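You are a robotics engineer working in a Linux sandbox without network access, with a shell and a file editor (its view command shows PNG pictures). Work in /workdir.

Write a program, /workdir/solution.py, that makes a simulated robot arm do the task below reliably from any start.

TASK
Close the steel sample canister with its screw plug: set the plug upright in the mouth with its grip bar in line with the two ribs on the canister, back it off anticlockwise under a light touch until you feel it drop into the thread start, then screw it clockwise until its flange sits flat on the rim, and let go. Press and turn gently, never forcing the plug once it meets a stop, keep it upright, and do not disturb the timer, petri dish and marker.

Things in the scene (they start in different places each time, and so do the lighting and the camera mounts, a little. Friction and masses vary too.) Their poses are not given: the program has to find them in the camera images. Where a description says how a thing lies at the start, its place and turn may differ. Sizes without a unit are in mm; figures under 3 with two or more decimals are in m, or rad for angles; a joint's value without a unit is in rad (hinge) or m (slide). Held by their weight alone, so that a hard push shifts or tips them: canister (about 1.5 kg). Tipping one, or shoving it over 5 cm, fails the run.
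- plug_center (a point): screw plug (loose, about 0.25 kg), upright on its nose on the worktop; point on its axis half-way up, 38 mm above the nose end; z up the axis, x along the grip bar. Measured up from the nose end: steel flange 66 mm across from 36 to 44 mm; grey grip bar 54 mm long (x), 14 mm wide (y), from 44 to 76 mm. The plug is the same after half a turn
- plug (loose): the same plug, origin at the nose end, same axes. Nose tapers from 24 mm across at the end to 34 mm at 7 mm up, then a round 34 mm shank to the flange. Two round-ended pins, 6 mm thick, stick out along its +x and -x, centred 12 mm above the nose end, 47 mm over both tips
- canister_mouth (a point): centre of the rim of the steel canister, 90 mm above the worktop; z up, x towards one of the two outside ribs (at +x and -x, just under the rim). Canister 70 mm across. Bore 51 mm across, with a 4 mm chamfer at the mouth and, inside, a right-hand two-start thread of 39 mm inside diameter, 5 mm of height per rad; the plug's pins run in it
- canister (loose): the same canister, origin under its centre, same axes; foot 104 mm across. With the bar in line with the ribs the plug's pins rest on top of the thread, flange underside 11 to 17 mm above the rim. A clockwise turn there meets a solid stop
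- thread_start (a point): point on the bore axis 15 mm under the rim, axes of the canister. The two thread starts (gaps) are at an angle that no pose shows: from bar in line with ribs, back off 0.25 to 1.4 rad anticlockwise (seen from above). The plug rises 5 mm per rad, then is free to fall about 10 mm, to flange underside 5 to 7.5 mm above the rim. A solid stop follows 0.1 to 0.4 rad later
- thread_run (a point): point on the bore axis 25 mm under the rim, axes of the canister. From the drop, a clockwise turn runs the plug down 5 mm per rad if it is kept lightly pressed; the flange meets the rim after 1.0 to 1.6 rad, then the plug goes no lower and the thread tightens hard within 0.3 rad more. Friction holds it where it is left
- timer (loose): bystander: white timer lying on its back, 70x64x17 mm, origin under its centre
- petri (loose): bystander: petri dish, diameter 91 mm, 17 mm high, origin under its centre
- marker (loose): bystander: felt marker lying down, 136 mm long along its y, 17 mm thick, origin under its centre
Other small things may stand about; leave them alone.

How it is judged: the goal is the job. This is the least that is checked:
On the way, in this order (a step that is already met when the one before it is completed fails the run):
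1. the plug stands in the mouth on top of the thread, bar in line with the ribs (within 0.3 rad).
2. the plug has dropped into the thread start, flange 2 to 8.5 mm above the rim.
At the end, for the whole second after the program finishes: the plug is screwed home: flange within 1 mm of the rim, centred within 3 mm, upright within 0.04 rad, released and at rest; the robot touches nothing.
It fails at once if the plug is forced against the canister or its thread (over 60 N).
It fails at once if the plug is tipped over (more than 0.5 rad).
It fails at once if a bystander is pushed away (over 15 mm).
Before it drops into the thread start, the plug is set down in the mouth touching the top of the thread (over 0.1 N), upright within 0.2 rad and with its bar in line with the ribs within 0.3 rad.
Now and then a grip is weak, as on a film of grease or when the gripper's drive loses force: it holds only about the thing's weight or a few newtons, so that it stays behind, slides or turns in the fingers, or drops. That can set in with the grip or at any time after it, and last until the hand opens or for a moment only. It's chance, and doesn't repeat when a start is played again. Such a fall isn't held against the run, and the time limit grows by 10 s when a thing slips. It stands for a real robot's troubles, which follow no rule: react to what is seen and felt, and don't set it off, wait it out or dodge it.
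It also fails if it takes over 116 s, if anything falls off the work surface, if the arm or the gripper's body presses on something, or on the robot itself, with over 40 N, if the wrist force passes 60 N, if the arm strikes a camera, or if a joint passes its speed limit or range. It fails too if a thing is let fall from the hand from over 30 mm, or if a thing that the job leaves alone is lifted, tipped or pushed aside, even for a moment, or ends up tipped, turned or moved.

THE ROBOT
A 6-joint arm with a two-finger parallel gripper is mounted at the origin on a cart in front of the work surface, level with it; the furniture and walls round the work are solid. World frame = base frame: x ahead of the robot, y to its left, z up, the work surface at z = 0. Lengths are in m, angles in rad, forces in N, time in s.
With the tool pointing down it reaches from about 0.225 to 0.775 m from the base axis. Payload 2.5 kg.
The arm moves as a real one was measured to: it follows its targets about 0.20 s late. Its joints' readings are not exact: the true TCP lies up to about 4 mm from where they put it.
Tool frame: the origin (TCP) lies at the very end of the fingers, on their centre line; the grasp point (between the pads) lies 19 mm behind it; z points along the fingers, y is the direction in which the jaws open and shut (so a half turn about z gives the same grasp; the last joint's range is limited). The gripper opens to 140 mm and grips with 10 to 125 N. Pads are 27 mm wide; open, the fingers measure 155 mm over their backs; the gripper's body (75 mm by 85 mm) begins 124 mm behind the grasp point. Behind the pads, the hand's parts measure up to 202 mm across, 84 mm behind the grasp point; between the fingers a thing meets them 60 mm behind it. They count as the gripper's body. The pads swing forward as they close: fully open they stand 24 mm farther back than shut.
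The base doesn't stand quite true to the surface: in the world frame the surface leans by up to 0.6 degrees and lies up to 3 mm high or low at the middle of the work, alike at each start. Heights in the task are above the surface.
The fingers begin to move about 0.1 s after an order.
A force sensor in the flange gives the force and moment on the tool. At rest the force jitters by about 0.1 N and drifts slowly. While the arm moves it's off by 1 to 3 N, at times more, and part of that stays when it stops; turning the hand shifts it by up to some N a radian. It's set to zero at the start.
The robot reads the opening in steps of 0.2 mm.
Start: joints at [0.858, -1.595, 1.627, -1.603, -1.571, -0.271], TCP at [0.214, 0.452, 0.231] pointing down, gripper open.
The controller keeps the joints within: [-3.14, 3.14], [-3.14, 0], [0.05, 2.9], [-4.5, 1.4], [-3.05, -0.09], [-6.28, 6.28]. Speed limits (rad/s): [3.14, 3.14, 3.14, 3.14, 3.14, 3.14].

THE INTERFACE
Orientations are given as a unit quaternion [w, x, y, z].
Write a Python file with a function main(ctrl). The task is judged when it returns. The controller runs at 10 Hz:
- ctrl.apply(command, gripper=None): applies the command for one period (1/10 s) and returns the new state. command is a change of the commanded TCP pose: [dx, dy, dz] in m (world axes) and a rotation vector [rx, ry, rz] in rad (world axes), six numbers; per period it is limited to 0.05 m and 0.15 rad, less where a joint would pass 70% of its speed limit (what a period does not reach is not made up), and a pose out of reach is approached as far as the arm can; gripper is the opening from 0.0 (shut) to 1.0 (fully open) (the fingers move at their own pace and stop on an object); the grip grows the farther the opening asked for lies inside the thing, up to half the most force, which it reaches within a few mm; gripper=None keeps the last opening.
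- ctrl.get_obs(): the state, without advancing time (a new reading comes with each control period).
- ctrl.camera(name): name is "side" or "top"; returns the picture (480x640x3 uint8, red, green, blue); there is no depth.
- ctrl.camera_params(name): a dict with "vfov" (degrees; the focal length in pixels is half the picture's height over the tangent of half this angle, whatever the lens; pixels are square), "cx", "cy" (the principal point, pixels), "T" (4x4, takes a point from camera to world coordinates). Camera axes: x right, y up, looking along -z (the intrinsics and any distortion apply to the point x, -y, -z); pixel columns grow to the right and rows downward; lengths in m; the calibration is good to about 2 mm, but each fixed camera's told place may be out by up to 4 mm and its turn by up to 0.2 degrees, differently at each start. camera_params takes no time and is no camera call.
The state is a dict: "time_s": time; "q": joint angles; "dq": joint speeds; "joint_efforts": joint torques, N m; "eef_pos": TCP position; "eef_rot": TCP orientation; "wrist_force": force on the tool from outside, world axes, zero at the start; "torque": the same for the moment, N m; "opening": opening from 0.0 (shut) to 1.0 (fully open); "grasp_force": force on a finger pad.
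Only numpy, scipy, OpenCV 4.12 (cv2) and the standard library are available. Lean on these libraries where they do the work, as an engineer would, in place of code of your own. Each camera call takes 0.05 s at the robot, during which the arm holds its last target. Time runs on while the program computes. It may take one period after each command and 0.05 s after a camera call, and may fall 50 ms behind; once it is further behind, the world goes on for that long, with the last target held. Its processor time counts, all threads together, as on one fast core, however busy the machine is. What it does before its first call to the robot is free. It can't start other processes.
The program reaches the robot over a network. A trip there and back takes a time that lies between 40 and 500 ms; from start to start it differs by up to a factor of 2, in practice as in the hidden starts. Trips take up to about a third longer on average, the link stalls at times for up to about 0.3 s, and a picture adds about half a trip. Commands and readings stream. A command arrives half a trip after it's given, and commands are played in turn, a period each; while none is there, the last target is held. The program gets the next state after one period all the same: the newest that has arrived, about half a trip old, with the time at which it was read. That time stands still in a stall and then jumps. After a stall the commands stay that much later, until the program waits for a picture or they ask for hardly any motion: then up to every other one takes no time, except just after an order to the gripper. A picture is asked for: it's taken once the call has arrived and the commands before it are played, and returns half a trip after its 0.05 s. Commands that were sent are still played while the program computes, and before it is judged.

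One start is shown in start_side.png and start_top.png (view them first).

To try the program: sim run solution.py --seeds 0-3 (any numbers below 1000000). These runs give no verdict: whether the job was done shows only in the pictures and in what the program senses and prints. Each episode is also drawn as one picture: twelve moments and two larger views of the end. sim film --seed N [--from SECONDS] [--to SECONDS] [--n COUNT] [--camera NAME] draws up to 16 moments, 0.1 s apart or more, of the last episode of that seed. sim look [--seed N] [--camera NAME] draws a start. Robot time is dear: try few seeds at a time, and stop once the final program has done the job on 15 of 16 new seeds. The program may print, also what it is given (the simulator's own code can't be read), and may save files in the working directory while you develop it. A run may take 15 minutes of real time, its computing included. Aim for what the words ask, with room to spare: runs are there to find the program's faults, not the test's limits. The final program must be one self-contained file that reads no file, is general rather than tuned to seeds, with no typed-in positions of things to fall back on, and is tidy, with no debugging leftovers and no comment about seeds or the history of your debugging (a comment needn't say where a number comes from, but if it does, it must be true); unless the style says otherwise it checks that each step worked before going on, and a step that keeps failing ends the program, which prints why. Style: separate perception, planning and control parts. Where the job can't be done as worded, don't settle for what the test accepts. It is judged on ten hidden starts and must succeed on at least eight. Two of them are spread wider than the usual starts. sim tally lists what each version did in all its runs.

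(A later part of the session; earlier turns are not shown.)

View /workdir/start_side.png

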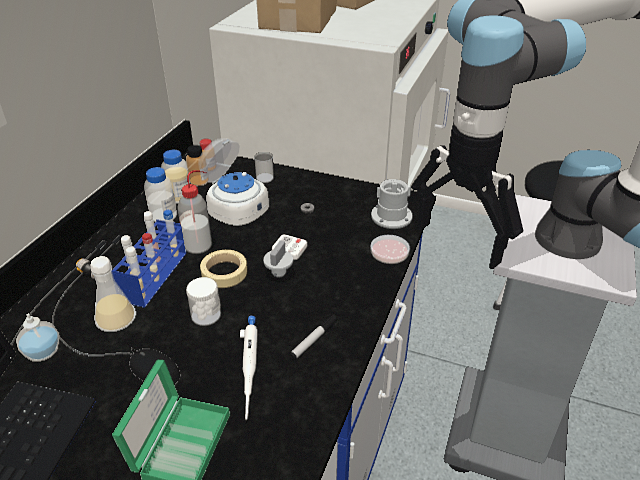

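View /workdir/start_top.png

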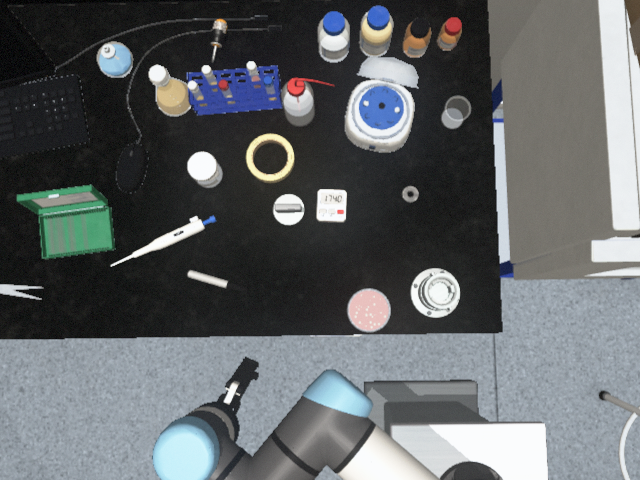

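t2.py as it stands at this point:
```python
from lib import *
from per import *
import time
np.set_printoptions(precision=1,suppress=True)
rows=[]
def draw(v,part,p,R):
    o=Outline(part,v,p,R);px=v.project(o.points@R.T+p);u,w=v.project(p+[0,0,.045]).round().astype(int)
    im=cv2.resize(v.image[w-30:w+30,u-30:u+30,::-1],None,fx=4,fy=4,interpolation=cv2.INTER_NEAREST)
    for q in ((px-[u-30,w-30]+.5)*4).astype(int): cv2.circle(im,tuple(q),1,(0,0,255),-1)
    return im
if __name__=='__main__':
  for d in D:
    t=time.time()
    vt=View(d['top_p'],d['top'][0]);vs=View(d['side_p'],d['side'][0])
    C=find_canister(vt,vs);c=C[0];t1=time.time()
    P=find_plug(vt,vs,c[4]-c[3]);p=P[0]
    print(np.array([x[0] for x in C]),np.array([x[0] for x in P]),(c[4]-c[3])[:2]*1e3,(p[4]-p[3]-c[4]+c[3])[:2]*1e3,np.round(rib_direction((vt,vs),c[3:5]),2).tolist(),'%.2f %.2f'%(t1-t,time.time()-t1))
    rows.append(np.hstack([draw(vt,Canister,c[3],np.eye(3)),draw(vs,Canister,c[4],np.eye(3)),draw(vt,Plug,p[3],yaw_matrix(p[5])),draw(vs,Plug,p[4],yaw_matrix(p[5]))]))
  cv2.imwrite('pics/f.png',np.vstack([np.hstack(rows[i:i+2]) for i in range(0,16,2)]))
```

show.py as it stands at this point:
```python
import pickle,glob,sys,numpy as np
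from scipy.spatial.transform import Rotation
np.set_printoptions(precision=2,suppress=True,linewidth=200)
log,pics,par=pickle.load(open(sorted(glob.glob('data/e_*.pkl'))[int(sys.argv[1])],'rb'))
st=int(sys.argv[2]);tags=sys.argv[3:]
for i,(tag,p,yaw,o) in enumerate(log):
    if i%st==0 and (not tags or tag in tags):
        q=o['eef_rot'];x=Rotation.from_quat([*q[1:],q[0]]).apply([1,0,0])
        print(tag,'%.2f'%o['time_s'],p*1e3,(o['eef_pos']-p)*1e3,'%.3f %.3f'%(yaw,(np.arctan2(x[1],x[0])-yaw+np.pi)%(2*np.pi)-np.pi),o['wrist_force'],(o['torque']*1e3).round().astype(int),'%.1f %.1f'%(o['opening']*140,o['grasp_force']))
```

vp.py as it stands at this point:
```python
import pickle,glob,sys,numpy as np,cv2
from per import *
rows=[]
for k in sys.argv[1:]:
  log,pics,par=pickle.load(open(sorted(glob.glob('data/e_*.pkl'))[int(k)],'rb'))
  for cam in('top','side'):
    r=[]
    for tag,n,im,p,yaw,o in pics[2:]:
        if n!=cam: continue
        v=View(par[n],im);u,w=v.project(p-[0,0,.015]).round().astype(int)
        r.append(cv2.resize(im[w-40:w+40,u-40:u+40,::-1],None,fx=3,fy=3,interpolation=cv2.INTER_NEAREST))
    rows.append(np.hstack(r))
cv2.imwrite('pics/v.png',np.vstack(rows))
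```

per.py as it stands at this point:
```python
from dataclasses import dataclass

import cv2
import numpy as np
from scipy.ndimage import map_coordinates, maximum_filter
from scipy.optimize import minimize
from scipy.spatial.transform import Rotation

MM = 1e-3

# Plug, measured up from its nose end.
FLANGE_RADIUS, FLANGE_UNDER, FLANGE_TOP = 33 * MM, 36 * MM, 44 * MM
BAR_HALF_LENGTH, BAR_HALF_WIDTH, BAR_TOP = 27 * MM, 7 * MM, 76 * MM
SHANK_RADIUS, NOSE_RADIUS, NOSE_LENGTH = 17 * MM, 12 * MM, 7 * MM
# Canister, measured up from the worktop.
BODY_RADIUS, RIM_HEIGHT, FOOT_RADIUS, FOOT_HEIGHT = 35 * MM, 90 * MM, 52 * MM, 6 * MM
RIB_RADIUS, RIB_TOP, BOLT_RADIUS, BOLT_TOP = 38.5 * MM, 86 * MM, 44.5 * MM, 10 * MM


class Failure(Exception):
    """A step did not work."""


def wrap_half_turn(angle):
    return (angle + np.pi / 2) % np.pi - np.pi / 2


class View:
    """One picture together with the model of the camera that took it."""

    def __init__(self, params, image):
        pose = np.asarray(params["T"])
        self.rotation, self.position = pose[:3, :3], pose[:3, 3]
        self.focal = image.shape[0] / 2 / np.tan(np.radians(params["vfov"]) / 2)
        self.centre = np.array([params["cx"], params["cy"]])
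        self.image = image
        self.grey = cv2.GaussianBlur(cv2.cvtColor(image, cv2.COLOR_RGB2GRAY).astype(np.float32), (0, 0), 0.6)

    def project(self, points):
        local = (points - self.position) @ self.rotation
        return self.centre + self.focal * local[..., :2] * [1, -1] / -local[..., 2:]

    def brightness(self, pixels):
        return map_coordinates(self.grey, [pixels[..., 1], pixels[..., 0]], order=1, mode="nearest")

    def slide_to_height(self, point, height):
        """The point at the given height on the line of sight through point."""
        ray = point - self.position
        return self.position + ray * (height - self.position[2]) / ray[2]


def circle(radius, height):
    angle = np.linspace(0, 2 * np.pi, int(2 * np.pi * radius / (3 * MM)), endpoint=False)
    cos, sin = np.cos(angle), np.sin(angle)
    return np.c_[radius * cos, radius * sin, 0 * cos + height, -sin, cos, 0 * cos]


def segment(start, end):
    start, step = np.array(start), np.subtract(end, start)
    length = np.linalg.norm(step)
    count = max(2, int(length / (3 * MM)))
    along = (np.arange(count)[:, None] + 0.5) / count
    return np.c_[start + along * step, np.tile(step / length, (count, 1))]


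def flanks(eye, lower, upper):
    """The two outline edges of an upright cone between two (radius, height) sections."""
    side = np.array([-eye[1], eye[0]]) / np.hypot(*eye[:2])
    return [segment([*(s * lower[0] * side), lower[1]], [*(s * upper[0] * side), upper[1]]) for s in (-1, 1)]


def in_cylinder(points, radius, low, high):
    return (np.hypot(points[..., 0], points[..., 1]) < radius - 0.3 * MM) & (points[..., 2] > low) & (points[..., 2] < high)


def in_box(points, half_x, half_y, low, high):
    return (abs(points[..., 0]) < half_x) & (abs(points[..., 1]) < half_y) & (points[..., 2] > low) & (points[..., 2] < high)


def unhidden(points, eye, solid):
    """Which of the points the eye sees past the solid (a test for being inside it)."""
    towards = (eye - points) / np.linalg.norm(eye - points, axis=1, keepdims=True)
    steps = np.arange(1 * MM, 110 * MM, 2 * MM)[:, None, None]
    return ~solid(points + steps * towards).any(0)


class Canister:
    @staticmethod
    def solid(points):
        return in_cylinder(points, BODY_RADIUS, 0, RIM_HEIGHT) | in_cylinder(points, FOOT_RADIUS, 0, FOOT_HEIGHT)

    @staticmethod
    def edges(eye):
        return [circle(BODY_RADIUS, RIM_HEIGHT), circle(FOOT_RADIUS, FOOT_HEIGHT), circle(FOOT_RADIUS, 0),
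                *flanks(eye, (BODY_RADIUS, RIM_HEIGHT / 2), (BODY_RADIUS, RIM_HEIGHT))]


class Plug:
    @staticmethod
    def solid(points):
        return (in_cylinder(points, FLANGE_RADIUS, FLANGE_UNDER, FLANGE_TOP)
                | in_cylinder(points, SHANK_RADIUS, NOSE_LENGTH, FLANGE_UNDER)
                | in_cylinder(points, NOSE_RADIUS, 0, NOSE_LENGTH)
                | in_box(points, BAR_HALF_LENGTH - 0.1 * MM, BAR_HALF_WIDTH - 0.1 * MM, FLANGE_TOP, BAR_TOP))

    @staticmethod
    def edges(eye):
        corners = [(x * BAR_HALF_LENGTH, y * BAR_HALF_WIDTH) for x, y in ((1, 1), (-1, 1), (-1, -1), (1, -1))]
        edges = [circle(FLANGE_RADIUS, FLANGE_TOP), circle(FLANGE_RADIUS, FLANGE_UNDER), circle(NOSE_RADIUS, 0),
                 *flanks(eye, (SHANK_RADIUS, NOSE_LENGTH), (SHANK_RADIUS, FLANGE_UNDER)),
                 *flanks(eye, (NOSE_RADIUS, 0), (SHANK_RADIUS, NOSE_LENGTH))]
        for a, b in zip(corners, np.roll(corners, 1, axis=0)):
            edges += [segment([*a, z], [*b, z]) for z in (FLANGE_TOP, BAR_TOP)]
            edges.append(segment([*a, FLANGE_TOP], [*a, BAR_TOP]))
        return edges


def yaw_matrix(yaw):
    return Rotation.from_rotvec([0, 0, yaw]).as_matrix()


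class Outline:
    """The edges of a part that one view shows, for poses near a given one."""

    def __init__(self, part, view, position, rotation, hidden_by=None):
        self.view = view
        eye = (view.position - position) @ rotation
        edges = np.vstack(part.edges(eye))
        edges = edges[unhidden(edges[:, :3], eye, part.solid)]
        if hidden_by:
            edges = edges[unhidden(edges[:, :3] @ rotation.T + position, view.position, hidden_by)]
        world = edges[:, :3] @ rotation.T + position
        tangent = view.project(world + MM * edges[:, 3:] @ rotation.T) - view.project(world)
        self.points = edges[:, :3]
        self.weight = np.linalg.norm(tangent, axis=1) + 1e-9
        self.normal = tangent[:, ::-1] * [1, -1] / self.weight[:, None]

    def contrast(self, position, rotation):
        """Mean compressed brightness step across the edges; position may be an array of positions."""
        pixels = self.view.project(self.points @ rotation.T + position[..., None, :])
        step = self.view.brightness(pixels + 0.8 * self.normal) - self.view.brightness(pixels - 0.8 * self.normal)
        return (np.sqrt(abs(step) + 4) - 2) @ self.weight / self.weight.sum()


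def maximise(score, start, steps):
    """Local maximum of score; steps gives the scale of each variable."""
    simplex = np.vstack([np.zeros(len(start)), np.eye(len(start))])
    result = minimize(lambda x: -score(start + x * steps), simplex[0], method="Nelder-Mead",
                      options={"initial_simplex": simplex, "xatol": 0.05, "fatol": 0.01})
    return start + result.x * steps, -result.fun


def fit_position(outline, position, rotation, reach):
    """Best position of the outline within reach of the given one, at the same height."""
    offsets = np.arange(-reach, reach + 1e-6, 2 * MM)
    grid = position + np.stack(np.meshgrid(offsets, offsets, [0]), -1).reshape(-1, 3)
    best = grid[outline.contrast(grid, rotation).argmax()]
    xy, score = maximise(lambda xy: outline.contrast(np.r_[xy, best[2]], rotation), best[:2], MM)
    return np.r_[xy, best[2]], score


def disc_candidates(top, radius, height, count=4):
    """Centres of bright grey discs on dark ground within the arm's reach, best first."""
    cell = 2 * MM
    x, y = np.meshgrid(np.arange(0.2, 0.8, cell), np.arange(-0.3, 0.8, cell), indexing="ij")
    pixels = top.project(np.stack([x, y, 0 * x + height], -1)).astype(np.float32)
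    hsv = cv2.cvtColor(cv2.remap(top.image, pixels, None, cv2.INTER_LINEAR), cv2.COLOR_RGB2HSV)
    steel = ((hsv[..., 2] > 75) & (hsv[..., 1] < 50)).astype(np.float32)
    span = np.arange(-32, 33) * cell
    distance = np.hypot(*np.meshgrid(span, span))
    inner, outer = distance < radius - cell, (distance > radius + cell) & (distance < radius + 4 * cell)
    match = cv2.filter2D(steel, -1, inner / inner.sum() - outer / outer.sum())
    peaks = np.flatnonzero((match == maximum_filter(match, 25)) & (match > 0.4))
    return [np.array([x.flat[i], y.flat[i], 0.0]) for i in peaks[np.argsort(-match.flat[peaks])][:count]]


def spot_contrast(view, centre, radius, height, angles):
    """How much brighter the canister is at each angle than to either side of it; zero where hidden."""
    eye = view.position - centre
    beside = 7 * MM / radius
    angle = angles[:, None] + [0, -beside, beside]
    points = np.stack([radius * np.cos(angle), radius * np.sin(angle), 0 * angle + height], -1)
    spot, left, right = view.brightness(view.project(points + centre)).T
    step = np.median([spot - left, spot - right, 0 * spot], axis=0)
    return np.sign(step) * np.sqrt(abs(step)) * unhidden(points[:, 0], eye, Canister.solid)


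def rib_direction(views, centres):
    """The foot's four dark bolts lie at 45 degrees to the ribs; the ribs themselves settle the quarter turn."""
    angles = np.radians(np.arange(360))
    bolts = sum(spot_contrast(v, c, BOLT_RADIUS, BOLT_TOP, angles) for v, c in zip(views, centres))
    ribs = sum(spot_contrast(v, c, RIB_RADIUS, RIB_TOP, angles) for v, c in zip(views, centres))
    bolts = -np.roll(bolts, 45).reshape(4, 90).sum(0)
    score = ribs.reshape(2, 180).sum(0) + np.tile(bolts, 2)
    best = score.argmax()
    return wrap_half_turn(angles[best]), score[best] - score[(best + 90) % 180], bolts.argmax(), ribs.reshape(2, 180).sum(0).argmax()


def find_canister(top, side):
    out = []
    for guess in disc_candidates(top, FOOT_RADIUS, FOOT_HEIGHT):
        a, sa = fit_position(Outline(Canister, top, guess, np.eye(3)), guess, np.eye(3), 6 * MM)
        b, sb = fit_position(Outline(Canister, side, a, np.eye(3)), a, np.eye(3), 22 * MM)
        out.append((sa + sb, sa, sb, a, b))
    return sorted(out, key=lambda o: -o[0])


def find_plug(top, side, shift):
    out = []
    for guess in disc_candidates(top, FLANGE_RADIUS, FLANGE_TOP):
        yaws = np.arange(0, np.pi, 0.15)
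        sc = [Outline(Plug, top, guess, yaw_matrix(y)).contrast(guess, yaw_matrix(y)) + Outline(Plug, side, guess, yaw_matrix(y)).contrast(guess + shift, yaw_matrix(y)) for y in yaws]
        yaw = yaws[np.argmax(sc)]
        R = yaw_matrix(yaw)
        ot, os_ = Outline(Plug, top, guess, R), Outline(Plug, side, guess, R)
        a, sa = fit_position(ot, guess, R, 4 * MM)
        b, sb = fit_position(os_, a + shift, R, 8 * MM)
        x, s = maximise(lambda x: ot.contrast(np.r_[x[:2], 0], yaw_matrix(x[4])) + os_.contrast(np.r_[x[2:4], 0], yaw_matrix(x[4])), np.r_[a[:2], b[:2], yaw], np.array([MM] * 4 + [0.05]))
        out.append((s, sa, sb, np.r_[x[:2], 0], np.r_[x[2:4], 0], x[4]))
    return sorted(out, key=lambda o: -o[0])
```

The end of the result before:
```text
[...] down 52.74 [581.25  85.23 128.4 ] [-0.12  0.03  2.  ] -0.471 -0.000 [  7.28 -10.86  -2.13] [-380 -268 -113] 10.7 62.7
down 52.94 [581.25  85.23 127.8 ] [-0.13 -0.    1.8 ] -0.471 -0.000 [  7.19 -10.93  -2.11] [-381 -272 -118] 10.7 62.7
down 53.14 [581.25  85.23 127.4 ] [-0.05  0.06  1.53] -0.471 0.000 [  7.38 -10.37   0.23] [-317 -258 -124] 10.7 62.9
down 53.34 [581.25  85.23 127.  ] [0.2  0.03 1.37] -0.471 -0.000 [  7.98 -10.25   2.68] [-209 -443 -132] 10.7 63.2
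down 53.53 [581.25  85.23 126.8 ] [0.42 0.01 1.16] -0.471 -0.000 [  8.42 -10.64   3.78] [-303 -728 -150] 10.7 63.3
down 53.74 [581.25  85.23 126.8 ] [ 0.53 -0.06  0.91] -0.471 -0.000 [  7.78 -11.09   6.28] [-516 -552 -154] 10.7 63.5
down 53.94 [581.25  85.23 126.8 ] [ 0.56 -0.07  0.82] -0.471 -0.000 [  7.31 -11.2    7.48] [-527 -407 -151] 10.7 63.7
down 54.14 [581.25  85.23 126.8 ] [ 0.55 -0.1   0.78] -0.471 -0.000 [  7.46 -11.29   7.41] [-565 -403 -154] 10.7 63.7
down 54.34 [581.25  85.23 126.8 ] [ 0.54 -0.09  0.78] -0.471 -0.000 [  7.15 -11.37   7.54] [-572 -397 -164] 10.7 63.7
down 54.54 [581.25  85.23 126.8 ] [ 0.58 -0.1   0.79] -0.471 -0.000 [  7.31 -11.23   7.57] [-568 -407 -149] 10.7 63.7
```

```bash
cd /workdir; python3 show.py 1 3 lift carry | cut -c1-150; cat >> per.py <<'E'


PAD_HALF_WIDTH, FINGER_THICKNESS = 13.5 * MM, 7.5 * MM
class Fingers:
    """The two fingers shut on the bar, in a frame at the TCP with z up and x along the bar."""
    @staticmethod
    def solid(points):
        centred = np.stack([points[..., 0], abs(points[..., 1]) - BAR_HALF_WIDTH - FINGER_THICKNESS / 2, points[..., 2]], -1)
        return in_box(centred, PAD_HALF_WIDTH, FINGER_THICKNESS / 2, 0, 0.1)
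    @staticmethod
    def edges(eye):
        near, facing = np.sign(eye[1]), np.sign(eye[0])
        inner, outer = near * BAR_HALF_WIDTH, near * (BAR_HALF_WIDTH + FINGER_THICKNESS)
        a, b, c = (facing * PAD_HALF_WIDTH, inner), (facing * PAD_HALF_WIDTH, outer), (-facing * PAD_HALF_WIDTH, outer)
        return [segment([*a, 0], [*a, 30 * MM]), segment([*c, 0], [*c, 30 * MM]), segment([*a, 0], [*b, 0]), segment([*b, 0], [*c, 0])]
E
cat > t3.py <<'E'
import pickle,glob,sys,time
from per import *
np.set_printoptions(precision=2,suppress=True)
def held(side,guess,yaw):
    R=yaw_matrix(yaw);pivot=np.array([0,0,FLANGE_TOP])
    def pose(p,t):
        Rt=R@Rotation.from_rotvec([0,t,0]).as_matrix();return p+pivot-Rt@pivot,Rt
    hid=lambda w:Fingers.solid((w-guess-pivot)@R)
    best=[]
    for t in (-.2,0,.2):
        p,Rt=pose(guess,t);q,s=fit_position(Outline(Plug,side,p,Rt,hid),p,Rt,24*MM);best.append((s,t,q-p+guess))
    s,t,p=max(best,key=lambda b:b[0])
    off=np.zeros(2)
    for it in range(2):
        tcp=p+pivot+R@[off[0],0,off[1]]
        o=Outline(Plug,side,*pose(p,t),lambda w:Fingers.solid((w-tcp)@R))
        x,s=maximise(lambda x:o.contrast(*pose(np.r_[x[:2],p[2]],x[2])),np.r_[p[:2],t],np.array([MM,MM,.04]));p=np.r_[x[:2],p[2]];t=x[2]
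        f=Outline(Fingers,side,tcp,R)
        g=np.stack(np.meshgrid(np.arange(-15,15.1,.5)*MM,[0],np.arange(-3,25,.5)*MM),-1).reshape(-1,3)
        sc=f.contrast(p+pivot+g@R.T,R);off=g[sc.argmax()][[0,2]]
    return p,t,s,off,sc.max(),[(o,*pose(p,t)),(f,p+pivot+R@[off[0],0,off[1]],R)]
rows=[]
for k in (0,1):
    log,pics,par=pickle.load(open(sorted(glob.glob('data/e_*.pkl'))[k],'rb'));r=[]
    for tag,n,im,p,yaw,o in pics[4:]:
        if n!='side':continue
        v=View(par[n],im);t0=time.time();q,t,s,off,sf,dr=held(v,p-[0,0,.052],yaw)
        print(tag,'%.2f'%yaw,(q-p)*1e3,'tilt %.3f s %.1f'%(t,s),off*1e3,'%.1f'%sf,'%.2f'%(time.time()-t0))
        u,w=v.project(p-[0,0,.01]).round().astype(int)
        c=cv2.resize(im[w-26:w+26,u-26:u+26,::-1],None,fx=5,fy=5,interpolation=cv2.INTER_NEAREST)
        for (ol,pp,RR),col in zip(dr,((0,0,255),(0,255,0))):
            for z in ((v.project(ol.points@RR.T+pp)-[u-26,w-26]+.5)*5).astype(int): cv2.circle(c,tuple(z),1,col,-1)
        r.append(c)
    rows.append(np.hstack(r))
cv2.imwrite('pics/v.png',np.vstack(rows))
E
python3 t3.py
```

View /workdir/pics/v.png

```text
lift 20.72 [506.79 460.96  56.86] [-0.14 -0.05 -3.9 ] 0.122 -0.000 [ 6.84 -5.31 -1.96] [-176 -236  -78] 12.9 24.8
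lift 21.02 [506.79 460.96  73.34] [ -0.18  -0.09 -19.87] 0.122 -0.000 [ 6.62 -5.16 -2.09] [-186 -249  -67] 12.9 24.8
lift 21.32 [506.79 460.96  97.74] [ -0.16  -0.1  -35.32] 0.122 -0.000 [ 6.29 -4.91 -3.08] [-176 -240  -64] 10.7 62.6
lift 21.61 [506.79 460.96 124.11] [ -0.1   -0.03 -42.52] 0.122 0.000 [ 6.52 -5.19 -2.81] [-188 -248  -74] 10.7 62.6
lift 21.91 [506.79 460.96 146.52] [ -0.02  -0.02 -39.62] 0.122 -0.000 [ 6.67 -5.54 -1.69] [-188 -240  -67] 10.7 62.6
lift 22.22 [506.79 460.96 159.05] [ -0.    0.  -26.3] 0.122 -0.000 [ 6.69 -5.46 -2.3 ] [-184 -251  -61] 10.7 62.6
lift 22.52 [506.79 460.96 160.  ] [-0.02  0.03 -8.24] 0.122 -0.000 [ 6.6  -4.82 -2.  ] [-182 -246  -73] 10.7 62.6
lift 22.81 [506.79 460.96 160.  ] [-0.06 -0.02 -0.97] 0.122 -0.000 [ 6.52 -5.33 -2.35] [-182 -249  -75] 10.7 62.6
lift 23.12 [506.79 460.96 160.  ] [-0.11 -0.01 -0.23] 0.122 -0.000 [ 6.83 -5.42 -2.39] [-190 -241  -63] 10.7 62.6
carry 24.31 [508.88 450.44 160.  ] [-2.2  10.46 -0.26] 0.105 0.017 [ 6.52 -5.48 -2.45] [-180 -247  -72] 10.7 62.6
carry 24.62 [514.54 421.89 160.  ] [-7.01 34.76 -0.31] 0.060 0.055 [ 6.87 -4.99 -1.99] [-139 -230  -60] 10.7 62.6
carry 24.93 [522.87 379.8  160.  ] [-11.24  56.49  -0.22] -0.006 0.089 [ 6.58 -5.08 -2.41] [-159 -243  -62] 10.7 62.6
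carry 25.23 [533.  328.7 160. ] [-14.33  72.86  -0.17] -0.087 0.115 [ 7.42 -6.61 -2.09] [-177 -251  -78] 10.7 62.6
carry 25.52 [544.02 273.1  160.  ] [-15.97  81.79  -0.15] -0.175 0.129 [ 7.47 -6.88 -2.71] [-198 -255  -85] 10.7 62.6
carry 25.82 [555.04 217.49 160.  ] [-16.28  83.87  -0.14] -0.263 0.132 [ 6.85 -7.58 -2.26] [-242 -269  -91] 10.7 62.6
carry 26.12 [565.16 166.39 160.  ] [-15.37  79.21  -0.19] -0.343 0.125 [ 7.84 -8.58 -1.83] [-291 -269  -94] 10.7 62.7
carry 26.43 [573.5  124.31 160.  ] [-13.11  67.68  -0.12] -0.410 0.107 [ 7.68 -9.66 -2.32] [-331 -274 -104] 10.7 62.7
carry 26.73 [579.16  95.75 160.  ] [-9.64 49.42 -0.19] -0.455 0.078 [  6.93 -10.23  -2.02] [-376 -271 -110] 10.7 62.7
carry 26.92 [581.25  85.23 160.  ] [-6.95 35.54 -0.16] -0.471 0.056 [ 7.16 -9.88 -2.49] [-382 -268 -116] 10.7 62.7
carry 27.32 [581.25  85.23 160.  ] [-1.38  6.52 -0.2 ] -0.471 0.010 [  7.53 -10.1   -2.25] [-381 -270 -111] 10.7 62.7
carry 27.62 [581.25  85.23 160.  ] [-0.31  0.93 -0.2 ] -0.471 0.001 [  7.   -10.55  -2.  ] [-387 -260 -108] 10.7 62.7
close 1.78 [ -0.17 -10.02 -52.  ] tilt -0.035 s 5.1 [12.5 11. ] 6.0 0.09
lift 1.78 [  0.41 -10.18 -52.  ] tilt -0.048 s 3.9 [10.5  8.5] 7.5 0.09
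carry 0.44 [ -4.71  -7.47 -52.  ] tilt 0.017 s 5.0 [4.5 5.5] 6.6 0.09
turn 1.14 [ -2.5  -11.09 -52.  ] tilt -0.020 s 4.0 [5.5 5. ] 6.3 0.09
turn 1.84 [  0.62 -11.35 -52.  ] tilt -0.032 s 5.0 [15.  10.5] 5.5 0.10
turn 0.44 [ -4.73  -7.46 -52.  ] tilt 0.019 s 5.0 [4.5 5.5] 6.6 0.09
down 0.44 [ -3.38  -8.5  -52.  ] tilt 0.004 s 4.6 [4.5 5.5] 6.6 0.09
close 0.12 [ -7.33   6.28 -52.  ] tilt -0.011 s 5.7 [2.5 7.5] 6.6 0.08
lift 0.12 [-11.21  15.82 -52.  ] tilt -0.038 s 5.2 [ 2.  14.5] 5.8 0.09
carry -0.47 [-13.13  25.44 -52.  ] tilt -0.017 s 3.7 [ 1.5 14. ] 6.5 0.09
turn 0.23 [-13.56  25.01 -52.  ] tilt -0.026 s 3.6 [ 1. 15.] 6.0 0.09
turn 0.93 [-12.92  23.74 -52.  ] tilt -0.023 s 3.5 [ 3.5 15. ] 5.5 0.09
turn -0.47 [-13.06  25.45 -52.  ] tilt -0.019 s 3.7 [ 1.5 14. ] 6.5 0.09
down -0.47 [ -7.88  17.32 -52.  ] tilt -0.171 s 3.7 [-0.5 10.5] 6.6 0.09
```

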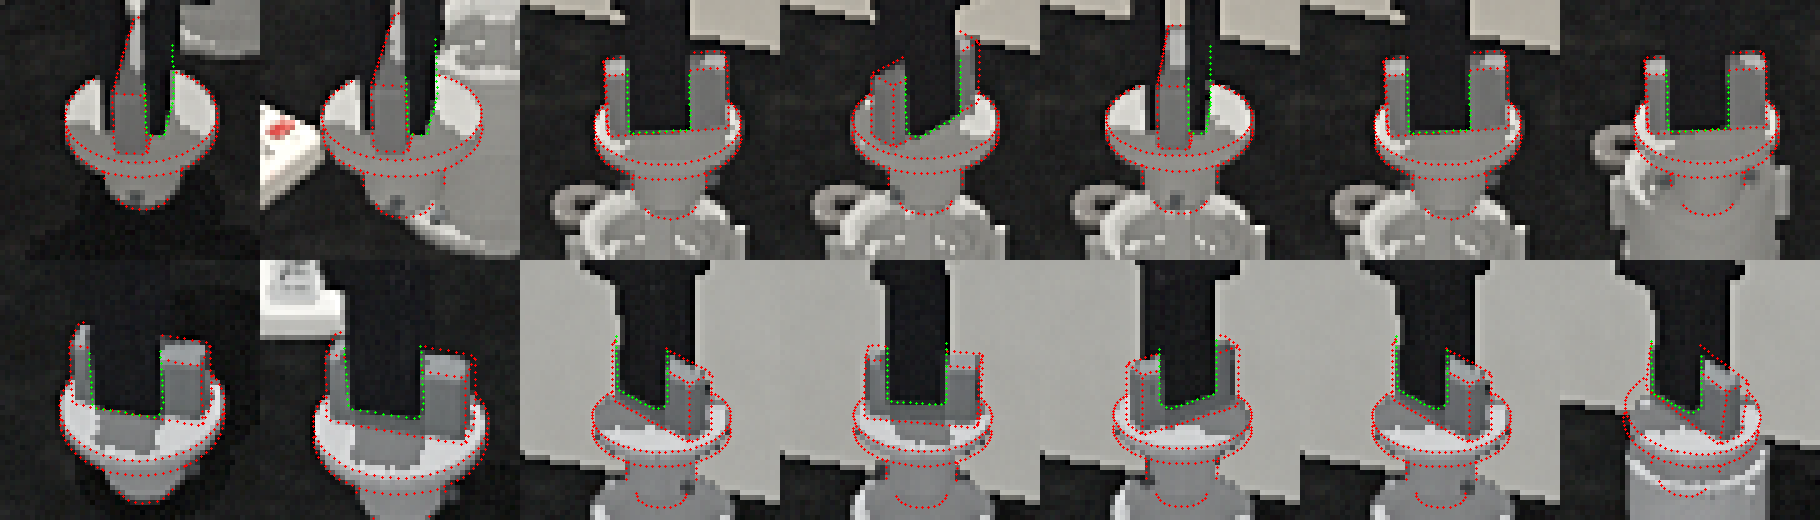

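```bash
cd /workdir; python3 - <<'E'
s=open('per.py').read()
s=s.replace('''(0, 0), 0.6)

    def project''','''(0, 0), 0.6)
        slope = np.dstack([cv2.Sobel(self.grey, cv2.CV_32F, *order, ksize=1) for order in ((1, 0), (0, 1))])
        strongest = cv2.dilate(np.linalg.norm(slope, axis=2), np.ones((3, 3), np.uint8))
        self.slope = slope / (strongest[..., None] + SOFT)

    def project''').replace("MM = 1e-3\n","MM = 1e-3\nimport os;SOFT=float(os.environ.get('SOFT',10))\n")
s=s.replace('''        step = self.view.brightness(pixels + 0.8 * self.normal) - self.view.brightness(pixels - 0.8 * self.normal)
        return (np.sqrt(abs(step) + 4) - 2) @ self.weight / self.weight.sum()''','''        step = sum(map_coordinates(self.view.slope[..., k], [pixels[..., 1], pixels[..., 0]], order=1) * self.normal[:, k] for k in (0, 1))
        return 15 * step ** 2 @ self.weight / self.weight.sum()''')
open('per.py','w').write(s)
E
SOFT=20 python3 t3.py; SOFT=10 python3 t3.py; python3 t2.py
```

View /workdir/pics/v.png

```text
close 1.78 [ -0.32  -9.61 -52.  ] tilt -0.021 s 4.7 [14.5 13. ] 5.8 0.09
lift 1.78 [ -0.09  -9.66 -52.  ] tilt -0.042 s 3.5 [11. 10.] 7.6 0.08
carry 0.44 [ -4.57  -7.84 -52.  ] tilt 0.021 s 4.2 [4.5 5. ] 8.0 0.08
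turn 1.14 [ -2.21 -10.57 -52.  ] tilt 0.002 s 3.4 [6. 5.] 7.0 0.08
turn 1.84 [  0.38 -10.94 -52.  ] tilt -0.018 s 4.6 [15. 11.] 5.7 0.08
turn 0.44 [ -4.58  -7.83 -52.  ] tilt 0.020 s 4.2 [4.5 5. ] 8.1 0.08
down 0.44 [ -3.59  -8.4  -52.  ] tilt 0.001 s 3.5 [5. 5.] 7.9 0.08
close 0.12 [ -7.48   5.95 -52.  ] tilt -0.025 s 4.8 [2.5 7. ] 7.4 0.09
lift 0.12 [-10.77  15.7  -52.  ] tilt -0.039 s 4.3 [ 1.5 14. ] 6.7 0.09
carry -0.47 [-13.6   25.78 -52.  ] tilt -0.017 s 3.0 [ 2. 14.] 7.2 0.10
turn 0.23 [-13.42  23.59 -52.  ] tilt -0.024 s 2.9 [ 1.5 14.5] 7.0 0.09
turn 0.93 [-13.3   23.74 -52.  ] tilt -0.024 s 2.9 [ 3.5 15. ] 6.2 0.09
turn -0.47 [-13.63  25.8  -52.  ] tilt -0.016 s 3.0 [ 2. 14.] 7.2 0.10
down -0.47 [ -9.24  11.   -52.  ] tilt -0.008 s 2.7 [4.5 5.5] 7.4 0.09
close 1.78 [ -0.24  -9.8  -52.  ] tilt -0.025 s 5.7 [14.5 13. ] 6.9 0.09
lift 1.78 [ -0.09  -9.69 -52.  ] tilt -0.043 s 4.4 [11. 10.] 8.9 0.08
carry 0.44 [ -4.54  -7.91 -52.  ] tilt 0.021 s 5.1 [4.5 5. ] 9.8 0.09
turn 1.14 [ -2.16 -10.67 -52.  ] tilt 0.001 s 4.2 [6. 5.] 8.5 0.08
turn 1.84 [  0.4  -10.97 -52.  ] tilt -0.018 s 5.5 [15. 11.] 6.8 0.08
turn 0.44 [ -4.54  -7.9  -52.  ] tilt 0.021 s 5.1 [4.5 5. ] 9.8 0.09
down 0.44 [ -3.55  -8.49 -52.  ] tilt 0.001 s 4.2 [4.5 5. ] 9.6 0.08
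close 0.12 [ -7.58   6.17 -52.  ] tilt -0.025 s 5.6 [2.5 7. ] 8.9 0.09
lift 0.12 [-10.77  15.69 -52.  ] tilt -0.040 s 5.1 [ 1.5 14. ] 8.3 0.09
carry -0.47 [-13.61  25.76 -52.  ] tilt -0.018 s 3.9 [ 2. 14.] 8.6 0.10
turn 0.23 [-13.45  23.66 -52.  ] tilt -0.023 s 3.7 [ 1.5 14.5] 8.6 0.09
turn 0.93 [-13.31  23.69 -52.  ] tilt -0.023 s 3.7 [ 3.5 15. ] 7.8 0.09
turn -0.47 [-13.76  25.88 -52.  ] tilt -0.013 s 3.9 [ 2. 14.] 8.7 0.09
down -0.47 [ -7.67  16.33 -52.  ] tilt -0.232 s 3.6 [-0.5 10.5] 8.8 0.09
[17.5  6.3  3.   3. ] [14.8 14.8  5.9  5.2] [-6.6  8.6] [-0.8 -1.4] [-0.47, 28.29, 63.0, 153.0] 0.15 0.33
[15.6  6.5  3.1  3.1] [15.3 15.3 15.   5.6] [  2.4 -10.6] [-0.1  1.7] [0.44, 19.59, 26.0, 25.0] 0.11 0.31
[17.1  7.   4.1  4.1] [13.5  5.7  5.2  2.3] [1.  8.1] [-0.8 -0.6] [-0.4, 26.68, 67.0, 159.0] 0.11 0.29
[17.6  7.   4.   3.2] [16.4  5.6  5.5  4.5] [ 2.1 -6.8] [-0.6  3.7] [0.09, 24.95, 5.0, 4.0] 0.11 0.30
[16.4  7.   6.2  3.1] [15.3  6.2  6.   5.7] [6.  0.4] [-2.6  1.4] [-0.42, 36.8, 66.0, 156.0] 0.11 0.30
[16.5  6.7  4.2  4.2] [15.9  5.6  5.1  2.4] [ 3.8 -4.5] [-2.2  2. ] [-0.21, 28.76, 78.0, 169.0] 0.11 0.28
[16.5  3.   3.   3. ] [15.1  5.7  5.   4.5] [-0.4  0.1] [0.3 0.2] [-0.14, 20.48, 83.0, 172.0] 0.10 0.30
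[17.5  6.3  3.2  3.2] [16.1 16.1  5.8  4.9] [ 0.1 -3.5] [-1.   2.9] [-0.28, 31.53, 74.0, 164.0] 0.11 0.29
[16.9  6.   4.1  3.4] [15.3  5.5  5.1  2.5] [  2.4 -14.2] [-1.  4.] [0.28, 21.25, 17.0, 16.0] 0.12 0.29
[16.3  7.2  6.3  3.3] [15.7  5.7  5.2  4.5] [-4.8 11.2] [-2.3 -1.1] [0.28, 26.15, 16.0, 17.0] 0.11 0.31
[16.1  6.4  3.1  2.8] [14.  13.9 13.9  5.4] [-0.2  3.5] [-0.7  1.2] [-0.35, 30.95, 70.0, 160.0] 0.11 0.29
[15.2  5.8  4.2  3.4] [14.2  6.2  5.5  5.1] [15.4 -3.8] [-0.4  1.2] [-0.45, 27.26, 64.0, 153.0] 0.11 0.29
[17.   6.3  2.9  2.9] [16.4  6.7  5.6  4.8] [-3.7 -4.2] [-0.7  1.5] [-0.23, 30.15, 77.0, 167.0] 0.10 0.31
[17.5  6.9  3.8  3.1] [16.   5.5  5.1  3.1] [ 3.2 -4.7] [-2.6  4.1] [-0.33, 29.1, 72.0, 161.0] 0.12 0.30
[17.2  5.3  5.3  5.3] [14.6  6.4  6.2  6.2] [ 4.8 -5.8] [0.2 1.7] [0.37, 29.1, 21.0, 21.0] 0.11 0.28
[16.7  3.5  3.5  3. ] [15.9  6.   5.5  5.3] [-3.3 -2.1] [0.  2.2] [-0.45, 28.63, 64.0, 154.0] 0.10 0.30
```

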